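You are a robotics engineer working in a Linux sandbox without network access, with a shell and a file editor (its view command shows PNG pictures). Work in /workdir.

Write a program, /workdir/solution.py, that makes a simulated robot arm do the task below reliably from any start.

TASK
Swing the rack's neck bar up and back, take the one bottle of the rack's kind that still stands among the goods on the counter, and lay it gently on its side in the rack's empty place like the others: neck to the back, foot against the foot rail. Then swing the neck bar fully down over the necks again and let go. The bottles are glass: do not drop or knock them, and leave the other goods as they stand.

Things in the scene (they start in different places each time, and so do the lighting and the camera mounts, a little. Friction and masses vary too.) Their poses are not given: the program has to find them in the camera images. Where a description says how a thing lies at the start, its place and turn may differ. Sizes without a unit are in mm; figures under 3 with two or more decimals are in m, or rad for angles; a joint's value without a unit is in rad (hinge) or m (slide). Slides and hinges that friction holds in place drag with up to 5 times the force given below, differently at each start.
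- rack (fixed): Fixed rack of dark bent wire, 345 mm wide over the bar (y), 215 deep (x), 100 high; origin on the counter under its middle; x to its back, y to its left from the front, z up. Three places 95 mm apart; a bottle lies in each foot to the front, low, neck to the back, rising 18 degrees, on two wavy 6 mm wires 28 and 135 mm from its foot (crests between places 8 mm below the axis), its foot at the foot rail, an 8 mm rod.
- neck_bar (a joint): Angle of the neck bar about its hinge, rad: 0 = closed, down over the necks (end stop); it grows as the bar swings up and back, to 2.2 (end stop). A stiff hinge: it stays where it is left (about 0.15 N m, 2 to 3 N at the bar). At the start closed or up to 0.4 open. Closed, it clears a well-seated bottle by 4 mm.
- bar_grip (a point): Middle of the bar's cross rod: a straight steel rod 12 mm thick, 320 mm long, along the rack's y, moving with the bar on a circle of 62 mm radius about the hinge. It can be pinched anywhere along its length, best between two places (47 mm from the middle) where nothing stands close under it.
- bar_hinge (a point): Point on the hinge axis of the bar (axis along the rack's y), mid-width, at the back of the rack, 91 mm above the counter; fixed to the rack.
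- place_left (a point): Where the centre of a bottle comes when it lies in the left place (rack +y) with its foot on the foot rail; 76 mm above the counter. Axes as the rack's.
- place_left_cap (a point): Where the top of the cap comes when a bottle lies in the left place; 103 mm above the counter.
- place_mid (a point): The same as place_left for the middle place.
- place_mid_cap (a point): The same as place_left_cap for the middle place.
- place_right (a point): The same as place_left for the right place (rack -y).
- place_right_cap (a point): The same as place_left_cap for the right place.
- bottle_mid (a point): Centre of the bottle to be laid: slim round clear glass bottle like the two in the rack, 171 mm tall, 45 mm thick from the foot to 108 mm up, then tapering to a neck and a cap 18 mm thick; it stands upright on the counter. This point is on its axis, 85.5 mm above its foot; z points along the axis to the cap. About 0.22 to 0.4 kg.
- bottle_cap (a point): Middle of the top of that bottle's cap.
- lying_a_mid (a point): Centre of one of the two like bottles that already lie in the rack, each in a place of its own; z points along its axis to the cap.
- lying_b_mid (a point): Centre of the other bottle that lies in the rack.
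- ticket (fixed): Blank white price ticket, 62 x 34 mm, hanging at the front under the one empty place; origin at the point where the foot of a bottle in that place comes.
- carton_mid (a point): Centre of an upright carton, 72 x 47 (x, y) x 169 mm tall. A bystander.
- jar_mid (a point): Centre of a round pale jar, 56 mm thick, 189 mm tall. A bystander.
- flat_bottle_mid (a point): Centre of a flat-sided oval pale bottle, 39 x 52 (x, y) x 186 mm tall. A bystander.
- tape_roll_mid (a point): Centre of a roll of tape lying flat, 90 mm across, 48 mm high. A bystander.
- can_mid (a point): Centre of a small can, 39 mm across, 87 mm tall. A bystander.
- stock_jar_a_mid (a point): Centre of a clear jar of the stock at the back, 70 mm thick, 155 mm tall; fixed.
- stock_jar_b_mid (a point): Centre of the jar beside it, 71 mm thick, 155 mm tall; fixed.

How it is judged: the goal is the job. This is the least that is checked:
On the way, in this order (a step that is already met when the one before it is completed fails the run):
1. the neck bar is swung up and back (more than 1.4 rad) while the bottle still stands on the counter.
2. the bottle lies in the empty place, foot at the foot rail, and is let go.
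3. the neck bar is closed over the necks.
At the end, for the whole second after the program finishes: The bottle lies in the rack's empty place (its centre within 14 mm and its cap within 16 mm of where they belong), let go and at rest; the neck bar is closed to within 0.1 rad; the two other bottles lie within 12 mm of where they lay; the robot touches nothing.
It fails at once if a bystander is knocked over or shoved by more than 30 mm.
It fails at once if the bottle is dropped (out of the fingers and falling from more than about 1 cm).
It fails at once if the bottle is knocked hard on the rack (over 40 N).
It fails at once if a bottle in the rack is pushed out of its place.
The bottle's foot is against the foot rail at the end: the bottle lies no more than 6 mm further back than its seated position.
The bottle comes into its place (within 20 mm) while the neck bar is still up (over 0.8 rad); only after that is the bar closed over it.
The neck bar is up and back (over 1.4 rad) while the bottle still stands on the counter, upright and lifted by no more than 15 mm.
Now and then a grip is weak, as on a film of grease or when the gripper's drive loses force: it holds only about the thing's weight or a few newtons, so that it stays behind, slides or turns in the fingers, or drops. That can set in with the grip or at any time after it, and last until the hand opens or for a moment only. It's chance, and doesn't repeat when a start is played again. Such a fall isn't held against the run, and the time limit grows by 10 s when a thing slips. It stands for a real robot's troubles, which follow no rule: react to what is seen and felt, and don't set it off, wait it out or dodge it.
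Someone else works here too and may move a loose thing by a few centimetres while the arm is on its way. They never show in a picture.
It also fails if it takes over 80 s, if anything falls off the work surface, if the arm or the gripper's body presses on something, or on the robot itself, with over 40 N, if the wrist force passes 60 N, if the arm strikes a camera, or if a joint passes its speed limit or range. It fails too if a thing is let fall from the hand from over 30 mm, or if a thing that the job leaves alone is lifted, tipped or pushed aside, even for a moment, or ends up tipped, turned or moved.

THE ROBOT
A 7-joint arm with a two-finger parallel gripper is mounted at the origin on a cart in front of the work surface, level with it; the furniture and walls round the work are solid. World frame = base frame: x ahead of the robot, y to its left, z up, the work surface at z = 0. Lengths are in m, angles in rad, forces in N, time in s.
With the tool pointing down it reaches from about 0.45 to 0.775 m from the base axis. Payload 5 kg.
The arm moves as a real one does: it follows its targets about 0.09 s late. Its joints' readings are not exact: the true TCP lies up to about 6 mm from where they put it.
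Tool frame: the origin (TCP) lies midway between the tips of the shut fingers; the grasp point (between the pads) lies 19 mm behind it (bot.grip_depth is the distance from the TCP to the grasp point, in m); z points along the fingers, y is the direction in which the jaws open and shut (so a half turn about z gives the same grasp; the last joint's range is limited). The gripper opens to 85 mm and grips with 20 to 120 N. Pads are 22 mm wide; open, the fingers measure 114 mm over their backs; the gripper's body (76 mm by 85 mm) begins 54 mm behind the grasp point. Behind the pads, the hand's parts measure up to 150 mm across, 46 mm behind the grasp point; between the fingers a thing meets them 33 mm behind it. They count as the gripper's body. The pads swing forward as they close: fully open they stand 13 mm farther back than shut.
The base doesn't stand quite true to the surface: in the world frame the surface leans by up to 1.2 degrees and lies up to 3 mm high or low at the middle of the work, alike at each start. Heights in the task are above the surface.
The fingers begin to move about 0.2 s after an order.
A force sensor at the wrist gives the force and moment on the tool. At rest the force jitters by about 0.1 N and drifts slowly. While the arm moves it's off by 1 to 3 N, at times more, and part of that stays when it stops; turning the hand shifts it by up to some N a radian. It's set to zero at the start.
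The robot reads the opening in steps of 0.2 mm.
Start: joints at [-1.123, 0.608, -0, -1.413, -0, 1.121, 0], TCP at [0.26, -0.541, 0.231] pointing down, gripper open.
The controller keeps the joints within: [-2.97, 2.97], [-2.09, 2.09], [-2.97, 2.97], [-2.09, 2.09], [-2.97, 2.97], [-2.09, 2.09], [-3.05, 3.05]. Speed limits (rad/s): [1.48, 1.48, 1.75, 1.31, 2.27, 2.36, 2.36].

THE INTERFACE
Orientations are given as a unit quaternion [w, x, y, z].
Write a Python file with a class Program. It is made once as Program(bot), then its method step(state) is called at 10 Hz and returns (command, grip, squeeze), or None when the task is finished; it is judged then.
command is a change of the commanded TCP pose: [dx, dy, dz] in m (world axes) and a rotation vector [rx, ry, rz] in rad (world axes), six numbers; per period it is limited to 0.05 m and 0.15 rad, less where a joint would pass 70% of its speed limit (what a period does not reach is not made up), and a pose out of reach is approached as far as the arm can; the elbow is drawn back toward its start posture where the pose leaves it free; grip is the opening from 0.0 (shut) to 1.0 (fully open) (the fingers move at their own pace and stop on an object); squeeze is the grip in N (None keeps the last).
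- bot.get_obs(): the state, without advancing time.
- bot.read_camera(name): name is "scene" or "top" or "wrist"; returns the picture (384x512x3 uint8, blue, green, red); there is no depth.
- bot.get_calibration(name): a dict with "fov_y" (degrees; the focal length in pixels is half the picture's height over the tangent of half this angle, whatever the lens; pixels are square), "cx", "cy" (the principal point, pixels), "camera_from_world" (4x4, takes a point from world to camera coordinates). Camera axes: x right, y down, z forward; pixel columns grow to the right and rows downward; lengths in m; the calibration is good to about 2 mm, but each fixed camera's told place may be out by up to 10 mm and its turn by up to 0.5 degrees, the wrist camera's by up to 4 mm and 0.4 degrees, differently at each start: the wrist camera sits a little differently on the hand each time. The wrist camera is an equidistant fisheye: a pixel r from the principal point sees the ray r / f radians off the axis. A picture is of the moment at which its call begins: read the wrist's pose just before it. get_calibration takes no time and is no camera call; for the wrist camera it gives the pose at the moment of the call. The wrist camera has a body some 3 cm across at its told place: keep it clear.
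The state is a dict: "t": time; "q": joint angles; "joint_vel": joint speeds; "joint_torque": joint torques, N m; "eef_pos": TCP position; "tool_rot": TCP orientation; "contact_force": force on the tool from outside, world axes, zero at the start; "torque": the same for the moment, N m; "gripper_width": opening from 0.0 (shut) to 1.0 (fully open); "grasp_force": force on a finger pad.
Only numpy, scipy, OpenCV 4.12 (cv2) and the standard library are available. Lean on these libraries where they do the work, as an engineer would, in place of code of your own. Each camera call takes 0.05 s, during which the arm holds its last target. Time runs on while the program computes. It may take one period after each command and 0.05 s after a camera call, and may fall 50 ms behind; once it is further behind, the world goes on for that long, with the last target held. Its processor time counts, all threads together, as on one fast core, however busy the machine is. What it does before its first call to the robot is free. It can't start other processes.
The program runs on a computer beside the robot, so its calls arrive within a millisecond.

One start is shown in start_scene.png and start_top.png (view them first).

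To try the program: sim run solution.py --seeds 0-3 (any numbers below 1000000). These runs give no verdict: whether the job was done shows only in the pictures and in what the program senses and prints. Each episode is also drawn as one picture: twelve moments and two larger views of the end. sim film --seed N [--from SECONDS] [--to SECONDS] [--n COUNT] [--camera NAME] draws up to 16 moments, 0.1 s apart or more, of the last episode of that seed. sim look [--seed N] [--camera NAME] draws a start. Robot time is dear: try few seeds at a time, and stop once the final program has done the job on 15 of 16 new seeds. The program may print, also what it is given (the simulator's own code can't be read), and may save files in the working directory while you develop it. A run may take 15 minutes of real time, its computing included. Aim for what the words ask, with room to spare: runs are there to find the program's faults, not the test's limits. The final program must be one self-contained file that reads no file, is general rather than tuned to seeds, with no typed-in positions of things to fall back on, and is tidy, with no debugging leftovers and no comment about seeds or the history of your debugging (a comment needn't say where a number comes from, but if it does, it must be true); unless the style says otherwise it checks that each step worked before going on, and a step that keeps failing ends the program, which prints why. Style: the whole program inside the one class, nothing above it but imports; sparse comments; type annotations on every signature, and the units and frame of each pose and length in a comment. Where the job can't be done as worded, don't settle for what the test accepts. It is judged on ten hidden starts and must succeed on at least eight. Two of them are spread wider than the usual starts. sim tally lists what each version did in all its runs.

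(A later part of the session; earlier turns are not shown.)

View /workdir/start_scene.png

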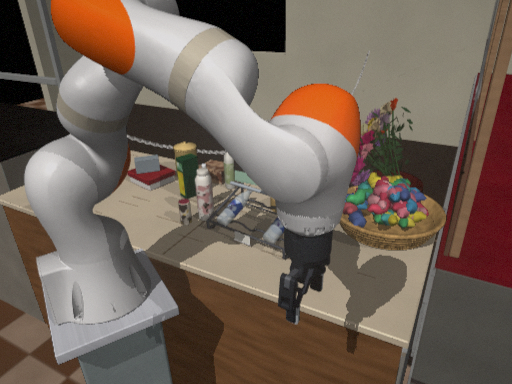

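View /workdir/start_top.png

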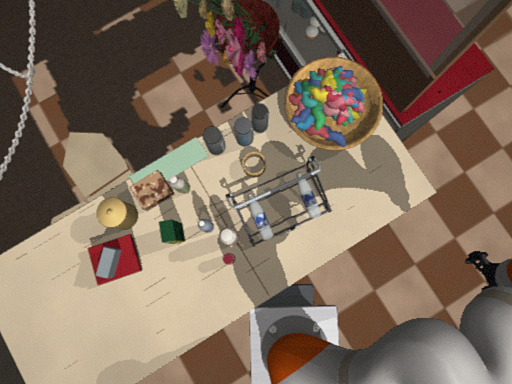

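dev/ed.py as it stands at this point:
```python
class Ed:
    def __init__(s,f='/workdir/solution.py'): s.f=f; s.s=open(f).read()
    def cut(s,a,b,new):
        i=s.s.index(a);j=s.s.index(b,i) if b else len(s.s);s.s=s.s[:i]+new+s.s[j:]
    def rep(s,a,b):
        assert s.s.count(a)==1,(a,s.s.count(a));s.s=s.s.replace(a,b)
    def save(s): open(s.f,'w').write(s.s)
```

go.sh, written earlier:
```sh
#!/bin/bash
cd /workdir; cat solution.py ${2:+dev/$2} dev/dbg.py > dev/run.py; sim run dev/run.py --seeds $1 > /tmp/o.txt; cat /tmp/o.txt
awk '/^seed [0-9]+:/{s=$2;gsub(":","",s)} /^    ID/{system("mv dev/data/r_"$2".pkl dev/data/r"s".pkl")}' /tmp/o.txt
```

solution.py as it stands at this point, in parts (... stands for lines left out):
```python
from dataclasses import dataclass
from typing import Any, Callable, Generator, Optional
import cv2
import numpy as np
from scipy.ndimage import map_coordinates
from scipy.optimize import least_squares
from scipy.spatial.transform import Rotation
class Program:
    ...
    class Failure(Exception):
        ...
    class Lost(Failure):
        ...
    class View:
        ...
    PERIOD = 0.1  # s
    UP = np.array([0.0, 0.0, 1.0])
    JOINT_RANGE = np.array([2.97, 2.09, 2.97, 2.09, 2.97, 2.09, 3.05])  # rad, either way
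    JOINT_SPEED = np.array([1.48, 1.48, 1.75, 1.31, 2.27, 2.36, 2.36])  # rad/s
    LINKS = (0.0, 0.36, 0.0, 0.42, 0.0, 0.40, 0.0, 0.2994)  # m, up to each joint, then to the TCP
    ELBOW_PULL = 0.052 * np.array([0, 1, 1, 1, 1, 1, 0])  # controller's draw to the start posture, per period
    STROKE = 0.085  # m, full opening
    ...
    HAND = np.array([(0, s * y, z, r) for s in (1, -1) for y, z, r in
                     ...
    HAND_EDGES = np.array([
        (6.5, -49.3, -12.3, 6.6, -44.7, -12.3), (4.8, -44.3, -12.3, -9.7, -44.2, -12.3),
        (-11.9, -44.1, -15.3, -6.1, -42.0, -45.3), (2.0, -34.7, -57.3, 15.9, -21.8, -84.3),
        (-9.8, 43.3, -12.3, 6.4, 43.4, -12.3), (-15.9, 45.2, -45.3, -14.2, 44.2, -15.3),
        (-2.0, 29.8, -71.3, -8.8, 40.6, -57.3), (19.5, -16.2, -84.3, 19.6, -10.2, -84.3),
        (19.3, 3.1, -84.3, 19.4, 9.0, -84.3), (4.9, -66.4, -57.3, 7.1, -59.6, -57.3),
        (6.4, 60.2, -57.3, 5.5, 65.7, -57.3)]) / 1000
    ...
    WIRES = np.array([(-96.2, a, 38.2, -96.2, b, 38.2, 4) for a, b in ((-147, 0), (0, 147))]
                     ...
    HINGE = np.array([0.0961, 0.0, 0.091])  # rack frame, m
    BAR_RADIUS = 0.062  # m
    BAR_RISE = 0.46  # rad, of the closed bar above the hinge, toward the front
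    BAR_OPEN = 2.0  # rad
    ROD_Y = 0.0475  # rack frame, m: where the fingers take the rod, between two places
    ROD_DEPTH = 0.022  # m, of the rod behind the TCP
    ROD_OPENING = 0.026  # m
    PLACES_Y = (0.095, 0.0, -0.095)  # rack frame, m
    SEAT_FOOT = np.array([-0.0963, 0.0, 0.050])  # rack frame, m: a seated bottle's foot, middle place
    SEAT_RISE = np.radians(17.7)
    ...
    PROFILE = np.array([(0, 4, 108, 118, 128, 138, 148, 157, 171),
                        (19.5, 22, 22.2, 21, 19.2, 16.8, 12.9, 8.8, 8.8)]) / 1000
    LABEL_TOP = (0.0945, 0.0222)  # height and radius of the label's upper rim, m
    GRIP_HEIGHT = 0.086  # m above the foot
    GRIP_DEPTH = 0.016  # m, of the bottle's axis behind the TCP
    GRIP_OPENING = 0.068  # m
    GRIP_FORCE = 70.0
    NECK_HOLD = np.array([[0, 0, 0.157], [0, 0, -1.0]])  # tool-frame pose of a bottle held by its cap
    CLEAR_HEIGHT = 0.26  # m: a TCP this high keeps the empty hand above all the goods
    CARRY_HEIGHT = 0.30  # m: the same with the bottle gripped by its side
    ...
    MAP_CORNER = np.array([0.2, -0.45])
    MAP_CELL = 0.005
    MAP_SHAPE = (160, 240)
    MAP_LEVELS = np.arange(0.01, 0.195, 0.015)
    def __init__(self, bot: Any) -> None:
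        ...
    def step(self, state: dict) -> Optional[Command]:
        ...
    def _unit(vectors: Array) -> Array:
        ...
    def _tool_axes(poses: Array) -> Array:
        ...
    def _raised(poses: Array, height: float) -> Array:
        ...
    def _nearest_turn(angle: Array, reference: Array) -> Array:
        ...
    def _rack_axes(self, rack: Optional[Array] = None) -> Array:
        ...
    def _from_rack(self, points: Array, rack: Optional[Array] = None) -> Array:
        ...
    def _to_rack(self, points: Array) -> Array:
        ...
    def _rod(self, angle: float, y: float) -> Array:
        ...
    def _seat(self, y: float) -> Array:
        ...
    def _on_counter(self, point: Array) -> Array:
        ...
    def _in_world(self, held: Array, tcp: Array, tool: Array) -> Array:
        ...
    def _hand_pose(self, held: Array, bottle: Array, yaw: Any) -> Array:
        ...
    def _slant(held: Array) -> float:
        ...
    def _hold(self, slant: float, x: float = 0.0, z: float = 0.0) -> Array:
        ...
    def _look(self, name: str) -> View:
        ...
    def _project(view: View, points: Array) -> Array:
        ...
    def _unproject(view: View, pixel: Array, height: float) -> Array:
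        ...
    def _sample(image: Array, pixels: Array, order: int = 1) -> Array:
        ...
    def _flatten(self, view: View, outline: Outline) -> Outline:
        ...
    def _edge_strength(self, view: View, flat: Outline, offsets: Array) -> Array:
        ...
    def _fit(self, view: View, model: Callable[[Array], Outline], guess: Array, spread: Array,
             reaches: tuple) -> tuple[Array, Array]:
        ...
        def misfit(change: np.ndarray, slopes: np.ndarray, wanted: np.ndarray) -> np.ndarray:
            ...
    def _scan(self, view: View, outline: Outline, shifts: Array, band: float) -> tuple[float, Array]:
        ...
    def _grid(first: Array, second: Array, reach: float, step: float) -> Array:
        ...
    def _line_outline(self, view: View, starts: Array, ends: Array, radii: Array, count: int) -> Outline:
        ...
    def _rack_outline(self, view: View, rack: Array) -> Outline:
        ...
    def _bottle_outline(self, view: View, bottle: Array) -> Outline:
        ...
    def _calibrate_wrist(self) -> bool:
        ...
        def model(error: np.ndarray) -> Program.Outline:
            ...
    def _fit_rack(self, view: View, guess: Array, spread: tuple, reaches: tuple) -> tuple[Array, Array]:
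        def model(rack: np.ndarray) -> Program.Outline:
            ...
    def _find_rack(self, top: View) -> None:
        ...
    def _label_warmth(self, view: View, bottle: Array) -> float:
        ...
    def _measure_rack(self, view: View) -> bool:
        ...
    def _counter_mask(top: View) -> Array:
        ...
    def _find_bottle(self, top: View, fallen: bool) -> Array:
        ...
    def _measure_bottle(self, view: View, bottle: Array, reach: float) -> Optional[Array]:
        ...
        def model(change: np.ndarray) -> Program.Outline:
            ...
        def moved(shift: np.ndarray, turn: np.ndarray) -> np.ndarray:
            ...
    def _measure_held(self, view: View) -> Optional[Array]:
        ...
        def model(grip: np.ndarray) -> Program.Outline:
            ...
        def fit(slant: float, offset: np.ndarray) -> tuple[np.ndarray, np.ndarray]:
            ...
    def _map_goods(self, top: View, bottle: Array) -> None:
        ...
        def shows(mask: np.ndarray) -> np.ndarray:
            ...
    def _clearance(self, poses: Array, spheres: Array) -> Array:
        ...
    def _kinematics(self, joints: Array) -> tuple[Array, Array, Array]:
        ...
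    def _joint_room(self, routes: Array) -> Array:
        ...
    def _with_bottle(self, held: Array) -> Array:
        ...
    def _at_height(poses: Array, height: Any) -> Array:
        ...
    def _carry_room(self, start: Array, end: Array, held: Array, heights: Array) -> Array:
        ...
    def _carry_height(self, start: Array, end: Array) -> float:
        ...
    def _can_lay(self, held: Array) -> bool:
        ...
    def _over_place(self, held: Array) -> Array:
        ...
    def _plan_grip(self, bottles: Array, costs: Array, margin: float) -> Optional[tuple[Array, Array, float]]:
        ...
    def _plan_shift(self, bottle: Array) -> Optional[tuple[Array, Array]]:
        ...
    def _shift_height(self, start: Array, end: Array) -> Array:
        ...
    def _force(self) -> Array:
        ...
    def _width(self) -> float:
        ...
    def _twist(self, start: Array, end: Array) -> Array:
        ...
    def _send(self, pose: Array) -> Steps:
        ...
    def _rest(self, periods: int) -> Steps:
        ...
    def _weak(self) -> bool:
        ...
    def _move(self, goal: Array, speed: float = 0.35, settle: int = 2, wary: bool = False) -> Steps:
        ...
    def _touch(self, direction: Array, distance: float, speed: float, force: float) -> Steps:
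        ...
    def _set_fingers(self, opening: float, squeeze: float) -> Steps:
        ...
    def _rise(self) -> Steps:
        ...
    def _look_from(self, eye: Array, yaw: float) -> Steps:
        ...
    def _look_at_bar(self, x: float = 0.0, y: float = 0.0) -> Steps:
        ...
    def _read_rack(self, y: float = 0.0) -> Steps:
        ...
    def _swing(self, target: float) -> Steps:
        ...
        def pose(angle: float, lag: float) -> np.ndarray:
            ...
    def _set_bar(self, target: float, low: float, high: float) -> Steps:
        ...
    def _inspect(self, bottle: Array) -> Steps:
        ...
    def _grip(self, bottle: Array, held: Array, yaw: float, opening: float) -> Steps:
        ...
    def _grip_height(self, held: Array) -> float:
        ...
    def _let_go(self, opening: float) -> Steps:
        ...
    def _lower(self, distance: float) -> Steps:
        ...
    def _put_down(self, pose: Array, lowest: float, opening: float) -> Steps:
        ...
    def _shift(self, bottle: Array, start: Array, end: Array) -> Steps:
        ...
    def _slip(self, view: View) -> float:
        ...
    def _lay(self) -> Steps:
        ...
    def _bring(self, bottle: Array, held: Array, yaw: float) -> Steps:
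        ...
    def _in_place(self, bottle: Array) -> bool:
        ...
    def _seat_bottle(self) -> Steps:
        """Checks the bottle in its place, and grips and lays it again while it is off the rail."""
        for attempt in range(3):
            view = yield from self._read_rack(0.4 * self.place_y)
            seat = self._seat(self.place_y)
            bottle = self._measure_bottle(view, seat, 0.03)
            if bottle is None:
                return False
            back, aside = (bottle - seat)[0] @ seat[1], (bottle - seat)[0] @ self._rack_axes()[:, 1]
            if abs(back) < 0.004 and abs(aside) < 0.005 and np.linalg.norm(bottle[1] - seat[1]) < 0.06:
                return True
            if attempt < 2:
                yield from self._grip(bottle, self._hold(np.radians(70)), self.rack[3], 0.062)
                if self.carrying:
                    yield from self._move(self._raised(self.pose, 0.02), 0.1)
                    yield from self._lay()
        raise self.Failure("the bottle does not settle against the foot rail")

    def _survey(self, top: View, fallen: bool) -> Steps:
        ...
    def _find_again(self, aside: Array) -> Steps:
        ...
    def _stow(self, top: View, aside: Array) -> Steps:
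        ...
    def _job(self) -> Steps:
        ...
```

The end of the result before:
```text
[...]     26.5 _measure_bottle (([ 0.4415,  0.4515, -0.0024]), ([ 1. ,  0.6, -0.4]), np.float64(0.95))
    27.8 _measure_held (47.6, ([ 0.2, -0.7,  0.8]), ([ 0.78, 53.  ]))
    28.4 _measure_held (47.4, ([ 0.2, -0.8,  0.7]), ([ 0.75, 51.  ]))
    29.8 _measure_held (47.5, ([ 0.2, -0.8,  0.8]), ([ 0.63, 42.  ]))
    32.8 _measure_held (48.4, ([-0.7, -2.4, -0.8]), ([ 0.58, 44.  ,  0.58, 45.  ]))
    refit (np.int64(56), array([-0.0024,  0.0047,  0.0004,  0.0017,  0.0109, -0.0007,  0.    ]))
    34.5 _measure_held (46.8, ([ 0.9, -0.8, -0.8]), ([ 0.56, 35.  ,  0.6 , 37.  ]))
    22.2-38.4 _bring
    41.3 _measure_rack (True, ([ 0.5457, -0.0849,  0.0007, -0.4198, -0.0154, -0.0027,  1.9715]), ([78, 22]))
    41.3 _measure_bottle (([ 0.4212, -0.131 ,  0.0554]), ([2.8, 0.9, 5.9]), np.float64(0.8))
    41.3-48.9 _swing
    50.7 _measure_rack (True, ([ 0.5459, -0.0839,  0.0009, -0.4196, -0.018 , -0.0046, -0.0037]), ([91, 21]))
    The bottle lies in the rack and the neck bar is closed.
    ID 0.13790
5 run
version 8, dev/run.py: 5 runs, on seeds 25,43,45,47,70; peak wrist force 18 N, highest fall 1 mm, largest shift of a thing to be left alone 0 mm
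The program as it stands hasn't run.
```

```bash
cd /workdir/dev; python3 - <<'E'
from ed import Ed
e=Ed();rep,cut=e.rep,e.cut
cut("            back, aside = (bottle","            if attempt < 2:",'''            # Depth is the weak part of one picture, so follow the sight line to the plane of the seat.
            middle, left = np.array([1, self.GRIP_HEIGHT]), self._rack_axes()[:, 1]
            sight, normal = middle @ bottle - view.eye, np.cross(seat[1], left)
            bottle[0] -= sight * (middle @ (bottle - seat) @ normal) / (sight @ normal)
            off = (bottle - seat)[0]
            if abs(off @ seat[1]) < 0.0035 and abs(off @ left) < 0.005 and abs(bottle[1] @ left) < 0.06:
                return True
''')
e.save()
E
cat > hook_drop.py <<'E'

_Q=Program
class Program(_Q):
    fired=0
    def step(s,st):
        r=_Q.step(s,st)
        if r is not None and s.carrying and abs(s._slant(s.held))>.5 and st['eef_pos'][2]>.105 and s.fired<3:
            s.fired+=1; print('HOOK drop',st['t']); return r[0]+np.array([0,0,0,0,0,0]),.9,r[2]
        return r
E
cat > hook_slip.py <<'E'

_Q=Program
class Program(_Q):
    fired=0
    def _slip(s,view):
        r=_Q._slip(s,view)
        if s.pose[2]>.19 and not s.fired:
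            s.fired=1; print('HOOK slip'); return .02
        return r
    def _touch(s,d,*a):
        if d[2]>-.9 and s.fired==1:
            s.fired=2; print('HOOK short'); yield from s._move(s.pose-np.append(d*.004,[0,0])+[0,0,.002,0,0],settle=3); return True
        return (yield from _Q._touch(s,d,*a))
E
./go.sh 13 hook_drop.py 2>&1 | grep -vE "calibr|_plan_shift"| cut -c1-170;./go.sh 21 hook_slip.py 2>&1 | grep -vE "calibr|_plan_shift"| cut -c1-170
```

```text
seed 13: ran (24.24 s, 0.39 s of it while the program computed)
  peaks (forces smoothed over 0.04 s; joint_speed as a share of its limit): {'wrist_N': 9.69, 'joint_speed': 0.63}; upsets: ['bottle was moved 32 mm at 12.9 s']
  printed:
    4.1 _measure_rack (True, ([ 0.5366,  0.0143,  0.0011,  0.2234, -0.0102, -0.0043,  0.3111]), ([99, 20]))
    4.1-9.7 _swing
    11.3 _measure_rack (True, ([ 0.5367,  0.0154,  0.0016,  0.2234, -0.0157, -0.0051,  1.9924]), ([94, 25]))
    11.3 _find_bottle [[ 0.4008  0.4235 -0.0013] [ 0.      0.      1.    ]]
    13.4 _measure_bottle (([ 0.3848,  0.3954, -0.0004]), ([-16.1, -28.1,   0.9]), np.float64(0.98))
    13.4 _plan_grip (([ 0.3848,  0.3954, -0.0004]), 48, -42, ([ 0.0315,  0.2522, 26.    ]))
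    16.8 _measure_bottle (([ 0.3845,  0.3968, -0.0016]), ([-0.3,  1.3, -1.2]), np.float64(0.96))
    17.8 _measure_bottle (([ 0.3847,  0.397 , -0.0008]), ([0.2, 0.3, 0.8]), np.float64(0.66))
    19.0 _measure_held (47.4, ([-0.7, -0.2,  1.7]), ([ 0.64, 48.  ]))
    19.6 _measure_held (47.7, ([-1.2,  0. ,  3.7]), ([ 0.6, 44. ]))
    HOOK drop 19.925
    HOOK drop 20.025
    HOOK drop 20.125
    The bottle slips in the fingers: setting it down for a new grip.
    20.4 _measure_held None
    Looking again: the bottle fell out of the fingers.
    Stopped at 22.9 s: the arm cannot follow
    ID 0.12513
seed 13 drawn, picture: /workdir/pics/film_127_13.png
1 run
seed 21: ran (53.58 s, 0.78 s of it while the program computed)
  peaks (forces smoothed over 0.04 s; joint_speed as a share of its limit): {'wrist_N': 18.21, 'joint_speed': 0.66}
  printed:
    4.0 _measure_rack (True, ([ 0.5613, -0.0901,  0.002 ,  0.0562, -0.0161, -0.0078,  0.0728]), ([106,  22]))
    4.0-10.0 _swing
    11.6 _measure_rack (True, ([ 0.5616, -0.0897,  0.0024,  0.0559, -0.016 , -0.0052,  1.9708]), ([96, 25]))
    11.6 _find_bottle [[ 0.4966  0.2877 -0.0003] [ 0.      0.      1.    ]]
    13.7 _measure_bottle (([ 0.4945,  0.2841, -0.0006]), ([-2.1, -3.6, -0.3]), np.float64(1.0))
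    13.7 _plan_grip (([ 0.4945,  0.2841, -0.0006]), 48, -50, ([ 0.057 ,  0.2491, 37.    ]))
    17.0 _measure_bottle (([ 0.4948,  0.2857, -0.0023]), ([ 0.3,  1.6, -1.8]), np.float64(0.91))
    17.9 _measure_bottle (([ 0.4953,  0.2863, -0.0004]), ([0.5, 0.6, 2. ]), np.float64(0.79))
    19.2 _measure_held (48.1, ([-1.1, -0.4,  3.3]), ([ 0.58, 37.  ,  0.6 , 38.  ]))
    19.8 _measure_held (47.7, ([-0.2,  0. ,  1.4]), ([ 0.6, 38. ]))
    21.3 _measure_held (47.5, ([-0. ,  0. ,  1.1]), ([ 0.56, 35.  ,  0.42, 30.  ]))
    HOOK slip
    The bottle slips in the fingers: setting it down for a new grip.
    21.3 _measure_held (51.0, ([ 0.7, -0.1,  0.2]), ([ 0.41, 28.  ,  0.38, 27.  ]))
    22.9 _measure_held (48.0, ([-1. , -0.4,  3.3]), ([ 0.54, 35.  ,  0.52, 32.  ]))
    23.6 _touch [-0. -0. -1.] True went 6.3 [-1.0628  0.1844  1.1496]
    22.9-25.2 _put_down
    13.7-25.2 _bring
    25.2 _plan_grip (([ 0.4953,  0.2863, -0.0004]), 48, -38, ([ 0.05  ,  0.2549, 38.    ]))
    27.4 _measure_bottle (([ 0.4929,  0.2866, -0.0022]), ([-2.4,  0.3, -1.8]), np.float64(0.91))
    28.4 _measure_bottle (([ 0.4931,  0.2874, -0.0006]), ([0.2, 0.8, 1.6]), np.float64(0.82))
    29.6 _measure_held (47.1, ([ 0.1, -0.3,  0.9]), ([ 0.68, 39.  ]))
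    30.2 _measure_held (46.7, ([-0. , -0.3,  1.2]), ([ 0.62, 37.  ]))
    31.6 _measure_held (47.1, ([ 0.1, -0.3,  0.7]), ([ 0.69, 43.  ]))
    34.4 _measure_held (48.0, ([-1. , -1.2,  0.3]), ([ 0.5 , 32.  ,  0.49, 31.  ]))
    refit (np.int64(61), array([-0.0016,  0.0008,  0.0005,  0.    ,  0.0041, -0.0008,  0.    ]))
    36.1 _measure_held (46.9, ([ 0.1, -0.4,  0.9]), ([ 0.69, 45.  ]))
    36.9 _touch [-0. -0. -1.] True went 3.5 [-2.4893  0.5149  0.258 ]
    HOOK short
    38.2 _touch [-0.9474 -0.0549 -0.3154] True went 5.0 [-0.1901  0.1979 -3.4781]
    39.0 _touch [-0. -0. -1.] True went 1.8 [-2.0938  2.1746 -0.9883]
    25.2-40.0 _bring
    42.9 _measure_rack (True, ([ 0.5617, -0.09  ,  0.0025,  0.0561, -0.0158, -0.0064,  1.9692]), ([95, 25]))
    42.9 _measure_bottle (([ 0.4644, -0.0957,  0.0508]), ([-0.3, -0.5, -0.2]), np.float64(0.87))
    42.9-50.4 _swing
    52.2 _measure_rack (True, ([ 0.5614, -0.0894,  0.0019,  0.0555, -0.0156, -0.0063, -0.0006]), ([92, 22]))
    The bottle lies in the rack and the neck bar is closed.
    ID 0.08454
seed 21 drawn, picture: /workdir/pics/film_128_21.png
1 run
```

```bash
cd /workdir && wc -l solution.py && sed -n 1,480p solution.py
```

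```bash
cd /workdir && sed -n 480,1000p solution.py
```

```bash
cd /workdir/dev && cat go.sh ed.py dbg.py hook_drop.py hook_slip.py; sim tally
```

```text
1056 solution.py
from dataclasses import dataclass
from typing import Any, Callable, Generator, Optional

import cv2
import numpy as np
from scipy.ndimage import map_coordinates
from scipy.optimize import least_squares
from scipy.spatial.transform import Rotation


class Program:
    """Opens the rack's neck bar, lays the standing bottle in the empty place, closes the bar.

    Lengths are in m, angles in rad and forces in N unless a comment says otherwise.
    A hand pose is (x, y, z, yaw, pitch): the TCP in the world frame, the heading of the hand's
    camera side, and the tilt of the fingers from straight down toward that heading.
    A bottle pose is a 2x3 array: the centre of its foot and the unit axis to its cap.
    The rack pose is (x, y, z, yaw, pitch, roll) in the world frame, then the bar's angle.
    """

    Array = np.ndarray
    Command = tuple[Array, float, float]
    Steps = Generator[Command, None, Any]
    # Outline: points (world, m), outward unit normals (world), wire radii (m; 0 = a lone edge, nan = hidden).
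    Outline = tuple[Array, Array, Array]

    class Failure(Exception):
        """A step that did not work."""

    class Lost(Failure):
        """The bottle is not where it should be."""

    @dataclass
    class View:
        image: np.ndarray  # smoothed BGR
        warmth: np.ndarray  # high on the counter, lit or shaded; low on wire, steel, glass and fingers
        hidden: np.ndarray  # 1 where the hand is in the way
        eye: np.ndarray  # camera position, world, m
        axes: np.ndarray  # camera axes as columns, world
        focal: float  # px
        centre: np.ndarray  # px
        fisheye: bool
        tcp: np.ndarray  # world, m
        tool: np.ndarray  # tool axes as columns, world

    PERIOD = 0.1  # s
    UP = np.array([0.0, 0.0, 1.0])

    JOINT_RANGE = np.array([2.97, 2.09, 2.97, 2.09, 2.97, 2.09, 3.05])  # rad, either way
    JOINT_SPEED = np.array([1.48, 1.48, 1.75, 1.31, 2.27, 2.36, 2.36])  # rad/s
    LINKS = (0.0, 0.36, 0.0, 0.42, 0.0, 0.40, 0.0, 0.2994)  # m, up to each joint, then to the TCP
    ELBOW_PULL = 0.052 * np.array([0, 1, 1, 1, 1, 1, 0])  # controller's draw to the start posture, per period
    STROKE = 0.085  # m, full opening
    # Spheres round the hand opened for the bottle: x, y, z in the tool frame and radius, m.
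    HAND = np.array([(0, s * y, z, r) for s in (1, -1) for y, z, r in
                     ((38, -16, 13), (39, -36, 14), (42, -57, 16), (55, -72, 17), (50, -97, 20))]
                    + [(0, 0, -112, 46), (0, 0, -145, 48), (0, 0, -200, 56), (0, 0, -250, 70),
                       (0, 0, -299, 85), (79, -19, -143, 26)]) / 1000
    # Edges of the open hand as the wrist camera sees it: two ends in the tool frame, m.
    HAND_EDGES = np.array([
        (6.5, -49.3, -12.3, 6.6, -44.7, -12.3), (4.8, -44.3, -12.3, -9.7, -44.2, -12.3),
        (-11.9, -44.1, -15.3, -6.1, -42.0, -45.3), (2.0, -34.7, -57.3, 15.9, -21.8, -84.3),
        (-9.8, 43.3, -12.3, 6.4, 43.4, -12.3), (-15.9, 45.2, -45.3, -14.2, 44.2, -15.3),
        (-2.0, 29.8, -71.3, -8.8, 40.6, -57.3), (19.5, -16.2, -84.3, 19.6, -10.2, -84.3),
        (19.3, 3.1, -84.3, 19.4, 9.0, -84.3), (4.9, -66.4, -57.3, 7.1, -59.6, -57.3),
        (6.4, 60.2, -57.3, 5.5, 65.7, -57.3)]) / 1000

    # Straight wires of the rack: two ends in the rack frame and the radius, m.
    WIRES = np.array([(-96.2, a, 38.2, -96.2, b, 38.2, 4) for a, b in ((-147, 0), (0, 147))]
                     + [(96.2, a, 20.6, 96.2, b, 20.6, 3) for a, b in ((-147, 0), (0, 147))]
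                     + [wire for y in (155, -155) for wire in (
                         (-81, y, 43.2, 81, y, 96.2, 4), (-70, y, 5.6, 70, y, 5.6, 4),
                         (96.2, y, 27, 96.2, y, 80, 4))]) / 1000
    HINGE = np.array([0.0961, 0.0, 0.091])  # rack frame, m
    BAR_RADIUS = 0.062  # m
    BAR_RISE = 0.46  # rad, of the closed bar above the hinge, toward the front
    BAR_OPEN = 2.0  # rad
    ROD_Y = 0.0475  # rack frame, m: where the fingers take the rod, between two places
    ROD_DEPTH = 0.022  # m, of the rod behind the TCP
    ROD_OPENING = 0.026  # m
    PLACES_Y = (0.095, 0.0, -0.095)  # rack frame, m
    SEAT_FOOT = np.array([-0.0963, 0.0, 0.050])  # rack frame, m: a seated bottle's foot, middle place
    SEAT_RISE = np.radians(17.7)

    # The bottle's profile: heights above its foot and radii there, m.
    PROFILE = np.array([(0, 4, 108, 118, 128, 138, 148, 157, 171),
                        (19.5, 22, 22.2, 21, 19.2, 16.8, 12.9, 8.8, 8.8)]) / 1000
    LABEL_TOP = (0.0945, 0.0222)  # height and radius of the label's upper rim, m
    GRIP_HEIGHT = 0.086  # m above the foot
    GRIP_DEPTH = 0.016  # m, of the bottle's axis behind the TCP
    GRIP_OPENING = 0.068  # m
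    GRIP_FORCE = 70.0
    NECK_HOLD = np.array([[0, 0, 0.157], [0, 0, -1.0]])  # tool-frame pose of a bottle held by its cap
    CLEAR_HEIGHT = 0.26  # m: a TCP this high keeps the empty hand above all the goods
    CARRY_HEIGHT = 0.30  # m: the same with the bottle gripped by its side

    # Height map of the counter: corner (world x, y), cell size and levels, m.
    MAP_CORNER = np.array([0.2, -0.45])
    MAP_CELL = 0.005
    MAP_SHAPE = (160, 240)
    MAP_LEVELS = np.arange(0.01, 0.195, 0.015)

    def __init__(self, bot: Any) -> None:
        self.bot = bot
        self.state: dict = {}
        self.pose = np.zeros(5)  # commanded hand pose
        self.opening = self.STROKE  # m, commanded
        self.squeeze = 40.0
        self.home = np.zeros(7)  # start joints, rad
        self.camera_shift = np.zeros(3)  # true minus told place of the wrist camera, tool frame, m
        self.camera_roll = 0.0
        self.top_shift = np.zeros(3)  # true minus told place of the top camera, world, m
        self.rack = np.zeros(7)
        self.bar_yaw = 0.0  # hand yaw with the jaws across the rod
        self.place_y = 0.0  # the empty place, rack frame, m
        self.gaps = np.zeros(0)  # per map cell and level: level distance to anything that tall, m
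        self.held = np.zeros((2, 3))  # pose of the gripped bottle, tool frame
        self.carrying = False
        self.unloaded = np.zeros(3)  # wrist force just before the grip, world
        self.label_contrast = 0.0  # in warmth, between the empty place and a label in the top picture
        self.script = self._job()

    def step(self, state: dict) -> Optional[Command]:
        self.state = state
        try:
            return next(self.script, None)
        except self.Failure as failure:
            print(f"Stopped at {state['t']:.1f} s: {failure}")
            return None

    # ---- Geometry ----

    @staticmethod
    def _unit(vectors: Array) -> Array:
        return vectors / np.maximum(np.linalg.norm(vectors, axis=-1, keepdims=True), 1e-12)

    @staticmethod
    def _tool_axes(poses: Array) -> Array:
        """Tool axes as columns (world) for hand poses."""
        flat = np.reshape(poses, (-1, 5))
        angles = np.column_stack([flat[:, 3], -flat[:, 4], np.full(len(flat), np.pi)])
        return Rotation.from_euler("ZYX", angles).as_matrix().reshape(poses.shape[:-1] + (3, 3))

    @staticmethod
    def _raised(poses: Array, height: float) -> Array:
        return poses + np.array([0, 0, height, 0, 0])

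    @staticmethod
    def _nearest_turn(angle: Array, reference: Array) -> Array:
        return reference + (angle - reference + np.pi) % (2 * np.pi) - np.pi

    def _rack_axes(self, rack: Optional[Array] = None) -> Array:
        return Rotation.from_euler("ZYX", (self.rack if rack is None else rack)[3:6]).as_matrix()

    def _from_rack(self, points: Array, rack: Optional[Array] = None) -> Array:
        """Rack frame to world, m."""
        return points @ self._rack_axes(rack).T + (self.rack if rack is None else rack)[:3]

    def _to_rack(self, points: Array) -> Array:
        """World to rack frame, m."""
        return (points - self.rack[:3]) @ self._rack_axes()

    def _rod(self, angle: float, y: float) -> Array:
        """A point on the bar's rod, rack frame, m."""
        rise = angle + self.BAR_RISE
        return self.HINGE + [-self.BAR_RADIUS * np.cos(rise), y, self.BAR_RADIUS * np.sin(rise)]

    def _seat(self, y: float) -> Array:
        """World pose of a bottle seated in the place at y (rack frame, m)."""
        axis = np.array([np.cos(self.SEAT_RISE), 0, np.sin(self.SEAT_RISE)])
        return np.array([self._from_rack(self.SEAT_FOOT + [0, y, 0]), self._rack_axes() @ axis])

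    def _on_counter(self, point: Array) -> Array:
        """The point of the counter under a point, world, m."""
        return point - self.UP * self._to_rack(point)[2]

    def _in_world(self, held: Array, tcp: Array, tool: Array) -> Array:
        """A bottle pose from the tool frame to the world."""
        return np.array([tcp + tool @ held[0], tool @ held[1]])

    def _hand_pose(self, held: Array, bottle: Array, yaw: Any) -> Array:
        """Hand poses at these yaws that put a held bottle (tool frame) at bottle poses (world)."""
        axis = bottle[..., 1, :]
        lean = np.arctan2(axis[..., 0] * np.cos(yaw) + axis[..., 1] * np.sin(yaw), axis[..., 2])
        pose = np.zeros(np.shape(lean) + (5,))
        pose[..., 3], pose[..., 4] = yaw, self._slant(held) - lean
        middle = np.array([1, self.GRIP_HEIGHT])
        pose[..., :3] = middle @ bottle - self._tool_axes(pose) @ (middle @ held)
        return pose

    @staticmethod
    def _slant(held: Array) -> float:
        return float(np.arctan2(held[1, 0], -held[1, 2]))

    def _hold(self, slant: float, x: float = 0.0, z: float = 0.0) -> Array:
        """Tool-frame pose of a bottle slanted from the hand's axis and shifted (m) from the planned grip."""
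        axis = np.array([np.sin(slant), 0, -np.cos(slant)])
        return np.array([[x, 0, z - self.GRIP_DEPTH] - self.GRIP_HEIGHT * axis, axis])

    # ---- Pictures and outline fitting ----

    def _look(self, name: str) -> View:
        state, told = self.bot.get_obs(), self.bot.get_calibration(name)
        image = cv2.GaussianBlur(self.bot.read_camera(name).astype(np.float32), (0, 0), 0.7)
        blue, green, red = cv2.split(image)
        light = blue + green + red + 30
        tool = Rotation.from_quat(state["tool_rot"], scalar_first=True).as_matrix()
        placed = np.linalg.inv(told["camera_from_world"])
        eye, axes = placed[:3, 3], placed[:3, :3]
        hidden = np.zeros_like(light)
        if name == "wrist":
            hidden[230:] = light[230:] < 0.25 * np.percentile(light[::4, ::4], 90)
            hidden = cv2.dilate(hidden, np.ones((7, 7)))
            eye = eye + tool @ self.camera_shift
            axes = Rotation.from_rotvec(tool[:, 2] * self.camera_roll).as_matrix() @ axes
        else:
            eye = eye + self.top_shift
        return self.View(image, (red + green - 2 * blue) / light + 0.05 * np.log(light), hidden, eye, axes,
                         len(image) / 2 / np.tan(np.radians(told["fov_y"]) / 2),
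                         np.array([told["cx"], told["cy"]]), name == "wrist", np.array(state["eef_pos"]), tool)

    @staticmethod
    def _project(view: View, points: Array) -> Array:
        """World points (m) to pixels."""
        local = (points - view.eye) @ view.axes
        if not view.fisheye:
            return local[..., :2] / local[..., 2:] * view.focal + view.centre
        aside = np.hypot(local[..., :1], local[..., 1:2]) + 1e-12
        return local[..., :2] * np.arctan2(aside, local[..., 2:]) / aside * view.focal + view.centre

    @staticmethod
    def _unproject(view: View, pixel: Array, height: float) -> Array:
        """The world point (m) at a height that a pixel of a fixed camera sees."""
        ray = view.axes @ np.append((pixel - view.centre) / view.focal, 1)
        return view.eye + ray * (height - view.eye[2]) / ray[2]

    @staticmethod
    def _sample(image: Array, pixels: Array, order: int = 1) -> Array:
        return map_coordinates(image, [pixels[..., 1], pixels[..., 0]], order=order, cval=np.nan)

    def _flatten(self, view: View, outline: Outline) -> Outline:
        """An outline in the picture: pixels, unit normals and half widths (px)."""
        points, normals, radii = outline
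        pixels = self._project(view, points)
        across = (self._project(view, points + 1e-4 * normals) - pixels) / 1e-4
        return pixels, self._unit(across), radii * np.linalg.norm(across, axis=-1)

    def _edge_strength(self, view: View, flat: Outline, offsets: Array) -> Array:
        """How well the picture shows each outline point at each offset (px) along its normal."""
        pixels, normals, half = flat
        half, normals = np.nan_to_num(half)[:, None], normals[:, None]
        along = normals[..., ::-1] * [1.5, -1.5]
        rises = []
        for side in (1, -1):
            at = pixels[:, None] + normals * (offsets + side * half)[..., None]
            rises.append(side * np.mean([self._sample(view.warmth, at + k * along + normals)
                                         - self._sample(view.warmth, at + k * along - normals)
                                         for k in (-1, 0, 1)], axis=0))
        outer, inner = np.nan_to_num(rises).clip(0)
        return np.where(half > 0, np.sqrt(outer * inner), outer) * np.isfinite(flat[2])[:, None]

    def _fit(self, view: View, model: Callable[[Array], Outline], guess: Array, spread: Array,
             reaches: tuple) -> tuple[Array, Array]:
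        """Pulls a model onto the picture's edges, searching ever less far (px).

        Returns its parameters and, for each point not hidden, whether it sits on an edge.
        """
        def misfit(change: np.ndarray, slopes: np.ndarray, wanted: np.ndarray) -> np.ndarray:
            return slopes @ change - wanted

        value = guess.copy()
        for reach in reaches:
            flat = pixels, normals, half = self._flatten(view, model(value))
            offsets = np.arange(-reach, reach + 0.01, 0.25 if reach < 5 else 0.5)
            strength = self._edge_strength(view, flat, offsets)
            found = offsets[np.argmax(strength * (1 - 0.3 * (offsets / reach) ** 2), axis=1)]
            seen = strength.max(axis=1) > 0.035
            slopes = np.column_stack([np.sum((self._project(view, model(value + nudge)[0]) - pixels) * normals, 1)
                                      for nudge in np.diag(spread * 0.01)]) / 0.01
            scale = max(reach / 5, 0.6)
            change = least_squares(misfit, np.zeros(len(value)), loss="cauchy", max_nfev=20, args=(
                np.vstack([slopes[seen] / scale, np.eye(len(value))]),
                np.append(found[seen] / scale, (guess - value) / spread))).x
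            value += change * spread
        return value, (seen & (abs(slopes @ change - found) < 1.3))[np.isfinite(half)]

    def _scan(self, view: View, outline: Outline, shifts: Array, band: float) -> tuple[float, Array]:
        """The best of some shifts (world, m) for a bottle's outline, and its score; band in px."""
        shown = np.isfinite(outline[2])
        if shown.sum() < 15:
            return 0.0, np.zeros(3)
        normals = self._flatten(view, outline)[1][shown] * band
        pixels = self._project(view, outline[0][shown] + shifts[:, None])
        rise = self._sample(view.warmth, pixels + normals, 0) - self._sample(view.warmth, pixels - normals, 0)
        scores = np.nan_to_num(rise).clip(-0.05, 0.12).mean(axis=1) / 0.12
        return float(scores.max()), shifts[scores.argmax()]

    @staticmethod
    def _grid(first: Array, second: Array, reach: float, step: float) -> Array:
        """Shifts (m) over a square spanned by two unit vectors."""
        ticks = np.arange(-round(reach / step), round(reach / step) + 1) * step
        return (ticks[:, None, None] * first + ticks[:, None] * second).reshape(-1, 3)

    def _line_outline(self, view: View, starts: Array, ends: Array, radii: Array, count: int) -> Outline:
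        shares = (np.arange(count) + 0.5) / count
        points = (starts[:, None] + (ends - starts)[:, None] * shares[:, None]).reshape(-1, 3)
        normals = self._unit(np.cross(np.repeat(ends - starts, count, axis=0), points - view.eye))
        return points, normals, np.repeat(radii, count)

    def _rack_outline(self, view: View, rack: Array) -> Outline:
        """The rack's wires; the last 26 points are the bar's rod."""
        rod = [[*self._rod(rack[6], y), *self._rod(rack[6], y + 0.15), 0.006] for y in (-0.15, 0)]
        wires = np.vstack([self.WIRES, rod])
        return self._line_outline(view, self._from_rack(wires[:, :3], rack), self._from_rack(wires[:, 3:6], rack),
                                  wires[:, 6], 13)

    def _bottle_outline(self, view: View, bottle: Array) -> Outline:
        foot, axis = bottle
        eye = view.eye - foot
        toward = eye - (eye @ axis) * axis
        plane = np.array([self._unit(toward), np.cross(axis, self._unit(toward))])
        heights = np.tile(np.r_[np.arange(0.006, 0.104, 0.007), np.arange(0.105, 0.170, 0.004)], 2)
        radii = np.interp(heights, *self.PROFILE)
        slopes = (np.interp(heights + 0.002, *self.PROFILE) - np.interp(heights - 0.002, *self.PROFILE)) / 0.004
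        grazing = np.arccos(np.clip((radii + slopes * (eye @ axis - heights)) / np.linalg.norm(toward), -1, 1))
        grazing[len(grazing) // 2:] *= -1
        out = np.column_stack([np.cos(grazing), np.sin(grazing)]) @ plane
        points, normals = [np.outer(heights, axis) + out * radii[:, None]], [out - np.outer(slopes, axis)]
        around = np.arange(32) * np.pi / 16
        out = np.column_stack([np.cos(around), np.sin(around)]) @ plane
        for height, radius, facing in ((*self.PROFILE[:, 0], -1), (*self.PROFILE[:, -1], 1), (*self.LABEL_TOP, 1)):
            points.append(height * axis + radius * out)
            normal = np.cross(np.cross(axis, out), points[-1] - eye)
            normals.append(normal * np.sign(np.sum(normal * (out + facing * axis), 1, keepdims=True)))
        points, normals = np.vstack(points), self._unit(np.vstack(normals))
        # A point is not on the silhouette if the sight line just outside it meets the bottle.
        beside = points + 0.0006 * normals
        line = beside[:, None] + self._unit(beside - eye)[:, None] * np.arange(-0.17, 0.17, 0.004)[:, None]
        level = line @ axis
        meets = np.sum(line ** 2, axis=2) - level ** 2 < np.interp(level, *self.PROFILE, left=0, right=0) ** 2
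        # The label's upper rim shows through the glass, unless the label or the cap is in line with it.
        meets[-len(around):] &= (level[-len(around):] < self.LABEL_TOP[0]) | (level[-len(around):] > 0.158)
        points = points + foot
        pixels = self._project(view, points)
        shown = np.flatnonzero(~meets.any(axis=1) & (self._sample(view.hidden, pixels, 0) == 0))
        # Points that crowd together in the picture count once.
        spaced = shown[np.unique(pixels[shown] // (4 if view.fisheye else 1) @ [1, 4096], return_index=True)[1]]
        radii = np.full(len(points), np.nan)
        radii[spaced] = 0.0
        return points, normals, radii

    # ---- Finding things ----

    def _calibrate_wrist(self) -> bool:
        """Finds the wrist camera's true place from the outline of the open hand."""
        view = self._look("wrist")

        def model(error: np.ndarray) -> Program.Outline:
            eye = (view.eye - view.tcp) @ view.tool
            ends = Rotation.from_rotvec([0, 0, -error[3]]).apply(self.HAND_EDGES.reshape(-1, 3) - eye - error[:3])
            ends = ends @ view.tool.T + view.eye
            return self._line_outline(view, ends[::2], ends[1::2], np.zeros(len(self.HAND_EDGES)), 6)

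        error, hits = self._fit(view, model, np.zeros(4), np.array([0.004, 0.004, 0.004, 0.005]), (18, 8, 3, 2))
        if hits.mean() < 0.5:
            return False
        self.camera_shift, self.camera_roll = self.camera_shift + error[:3], self.camera_roll + error[3]
        return True

    def _fit_rack(self, view: View, guess: Array, spread: tuple, reaches: tuple) -> tuple[Array, Array]:
        def model(rack: np.ndarray) -> Program.Outline:
            return self._rack_outline(view, rack)

        return self._fit(view, model, guess, np.array(spread), reaches)

    def _find_rack(self, top: View) -> None:
        """Finds the rack and its empty place in the top picture."""
        thin = cv2.morphologyEx(top.warmth, cv2.MORPH_BLACKHAT, np.ones((7, 7)))
        thin = cv2.GaussianBlur(np.minimum(thin, 0.12), (0, 0), 1.2)
        origin, best = self._unproject(top, top.centre, 0.0), -np.inf
        for yaw in np.radians(np.arange(-80, 81, 2.5)):
            points = self._rack_outline(top, np.r_[origin, yaw, 0, 0, 0.1])[0]
            columns, rows = np.rint(self._project(top, points) - top.centre + 70).astype(int).T
            pattern = np.zeros((141, 141), np.float32)
            np.add.at(pattern, (rows, columns), 1)
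            pattern = cv2.GaussianBlur(pattern, (0, 0), 1) - cv2.GaussianBlur(pattern, (0, 0), 4)
            _, score, _, corner = cv2.minMaxLoc(cv2.matchTemplate(thin, pattern, cv2.TM_CCORR))
            if score > best:
                best, self.rack = score, np.r_[self._unproject(top, np.add(corner, 70), 0.0), yaw, 0, 0, 0.1]
        self.rack, hits = self._fit_rack(top, self.rack, (0.02, 0.02, 1e-4, 0.1, 1e-4, 1e-4, 0.2), (5, 3, 2))
        if hits.mean() < 0.35:
            raise self.Failure("the rack was not found")
        self.rack[6] = np.clip(self.rack[6], 0.05, 0.35)
        self.bar_yaw = self.rack[3] + (np.pi / 2 if self.rack[3] < 0.45 else -np.pi / 2)
        labels = [self._label_warmth(top, self._seat(y)) for y in self.PLACES_Y]
        self.label_contrast = np.diff(np.sort(labels))[-1]
        if self.label_contrast < 0.06:
            raise self.Failure("the rack does not show one empty place")
        self.place_y = self.PLACES_Y[int(np.argmax(labels))]

    def _label_warmth(self, view: View, bottle: Array) -> float:
        points = bottle[0] + np.outer(np.linspace(0.045, 0.085, 9), bottle[1])
        return float(np.mean(self._sample(view.warmth, self._project(view, points))))

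    def _measure_rack(self, view: View) -> bool:
        """Refines the rack's pose and reads the bar's angle from a wrist picture, if it shows them."""
        rack = self._fit_rack(view, self.rack, (0.02, 0.02, 0.004, 0.03, 0.003, 0.003, 1e-4), (22, 10, 5))[0]
        angles, scores = np.arange(-0.06, 2.26, 0.02), []
        for angle in angles:
            rod = self._flatten(view, self._rack_outline(view, np.r_[rack[:6], angle]))
            strength = self._edge_strength(view, tuple(part[-26:] for part in rod), np.array([-1.0, 0.0, 1.0]))
            scores.append(strength.max(axis=1).clip(0, 0.12).mean())
        rack[6] = angles[np.argmax(scores)]
        rack, hits = self._fit_rack(view, rack, (0.005, 0.005, 0.005, 0.02, 0.008, 0.008, 0.1), (4, 2, 2))
        self.dbg = (hits[:-26].sum(), hits[-26:].sum())
        if hits[:-26].sum() < 40 or hits[-26:].sum() < 8:
            return False
        self.rack = rack
        return True

    @staticmethod
    def _counter_mask(top: View) -> Array:
        """Pixels that show bare counter, lit or shaded."""
        blue, green, red = cv2.split(top.image)
        light = blue + green + red + 30
        yellow, rose = (red + green - 2 * blue) / light, (red - green) / light
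        lit = (yellow > 0.05) & (light > np.percentile(light, 75))
        usual = np.median(yellow[lit])
        mask = ((yellow > 0.74 * usual) & (yellow < 1.45 * usual) & (abs(rose - np.median(rose[lit])) < 0.024)
                & (light > 0.3 * np.median(light[lit])))
        return cv2.medianBlur(mask.astype(np.uint8), 3)

    def _find_bottle(self, top: View, fallen: bool) -> Array:
        """World pose of the loose bottle in the top picture: standing or, after a fall, perhaps lying."""
        cool = cv2.GaussianBlur(top.warmth, (0, 0), 2)
        counter = self._counter_mask(top)
        usual = np.median(cool[counter > 0])
        spots = ((cool == cv2.erode(cool, np.ones((13, 13)))) & (cool < usual - 0.09)
                 & (cv2.blur(counter.astype(np.float32), (31, 31)) > 0.35))
        axes = [self.UP] + [np.array([np.cos(a), np.sin(a), 0]) for a in np.arange(36 * fallen) * np.pi / 18]
        shifts = self._grid(*np.eye(3)[:2], 0.021, 0.003)
        best, bottle = 0.0, None
        for pixel in np.argwhere(spots)[:, ::-1]:
            for axis in axes:
                label = self._unproject(top, pixel, 0.022 + 0.045 * axis[2])
                foot = self._on_counter(label - 0.065 * axis) + self.UP * 0.0222 * (1 - axis[2])
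                if np.all(abs(self._to_rack(label)[:2]) < [0.1, 0.16]) or not 0.3 < np.hypot(*label[:2]) < 1.0:
                    break
                score, shift = self._scan(top, self._bottle_outline(top, np.array([foot, axis])), shifts, 1.5)
                merit = score + 2 * min(usual - cool[pixel[1], pixel[0]], 0.2)
                if score > 0.65 and merit > best:
                    best, bottle = merit, np.array([foot + shift, axis])
        if bottle is None:
            raise self.Failure("the bottle was not found on the counter")
        return bottle

    def _measure_bottle(self, view: View, bottle: Array, reach: float) -> Optional[Array]:
        """World pose of a resting bottle within reach (m) of a guess, or None if it is not seen there."""
        def model(change: np.ndarray) -> Program.Outline:
            return self._bottle_outline(view, moved(change[:3], change[3:]))

        def moved(shift: np.ndarray, turn: np.ndarray) -> np.ndarray:
            axis = Rotation.from_rotvec(turn).apply(bottle[1])
            return np.array([bottle[0] + shift + self.GRIP_HEIGHT * (bottle[1] - axis), axis])

        start = self._scan(view, model(np.zeros(6)), self._grid(*np.eye(3)[:2], reach, 0.0025), 3)[1]
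        change, hits = self._fit(view, model, np.append(start, np.zeros(3)),
                                 np.array([0.01, 0.01, 0.002, 0.008, 0.008, 0.1]), (10, 5, 2))
        self.dbg = hits.mean()
        if hits.sum() < 15 or hits.mean() < 0.55 or abs(change[2]) > 0.009:
            return None
        return moved(change[:3], change[3:] * self.UP)

    def _measure_held(self, view: View) -> Optional[Array]:
        """Tool-frame pose of the bottle between the fingers, or None if it is not seen there."""
        def model(grip: np.ndarray) -> Program.Outline:
            held = self._hold(*grip[:3])
            askew = np.array([[0, grip[3] - self.GRIP_HEIGHT * grip[4], 0], [0, grip[4], 0]])
            return self._bottle_outline(view, self._in_world(held + askew, view.tcp, view.tool))
```

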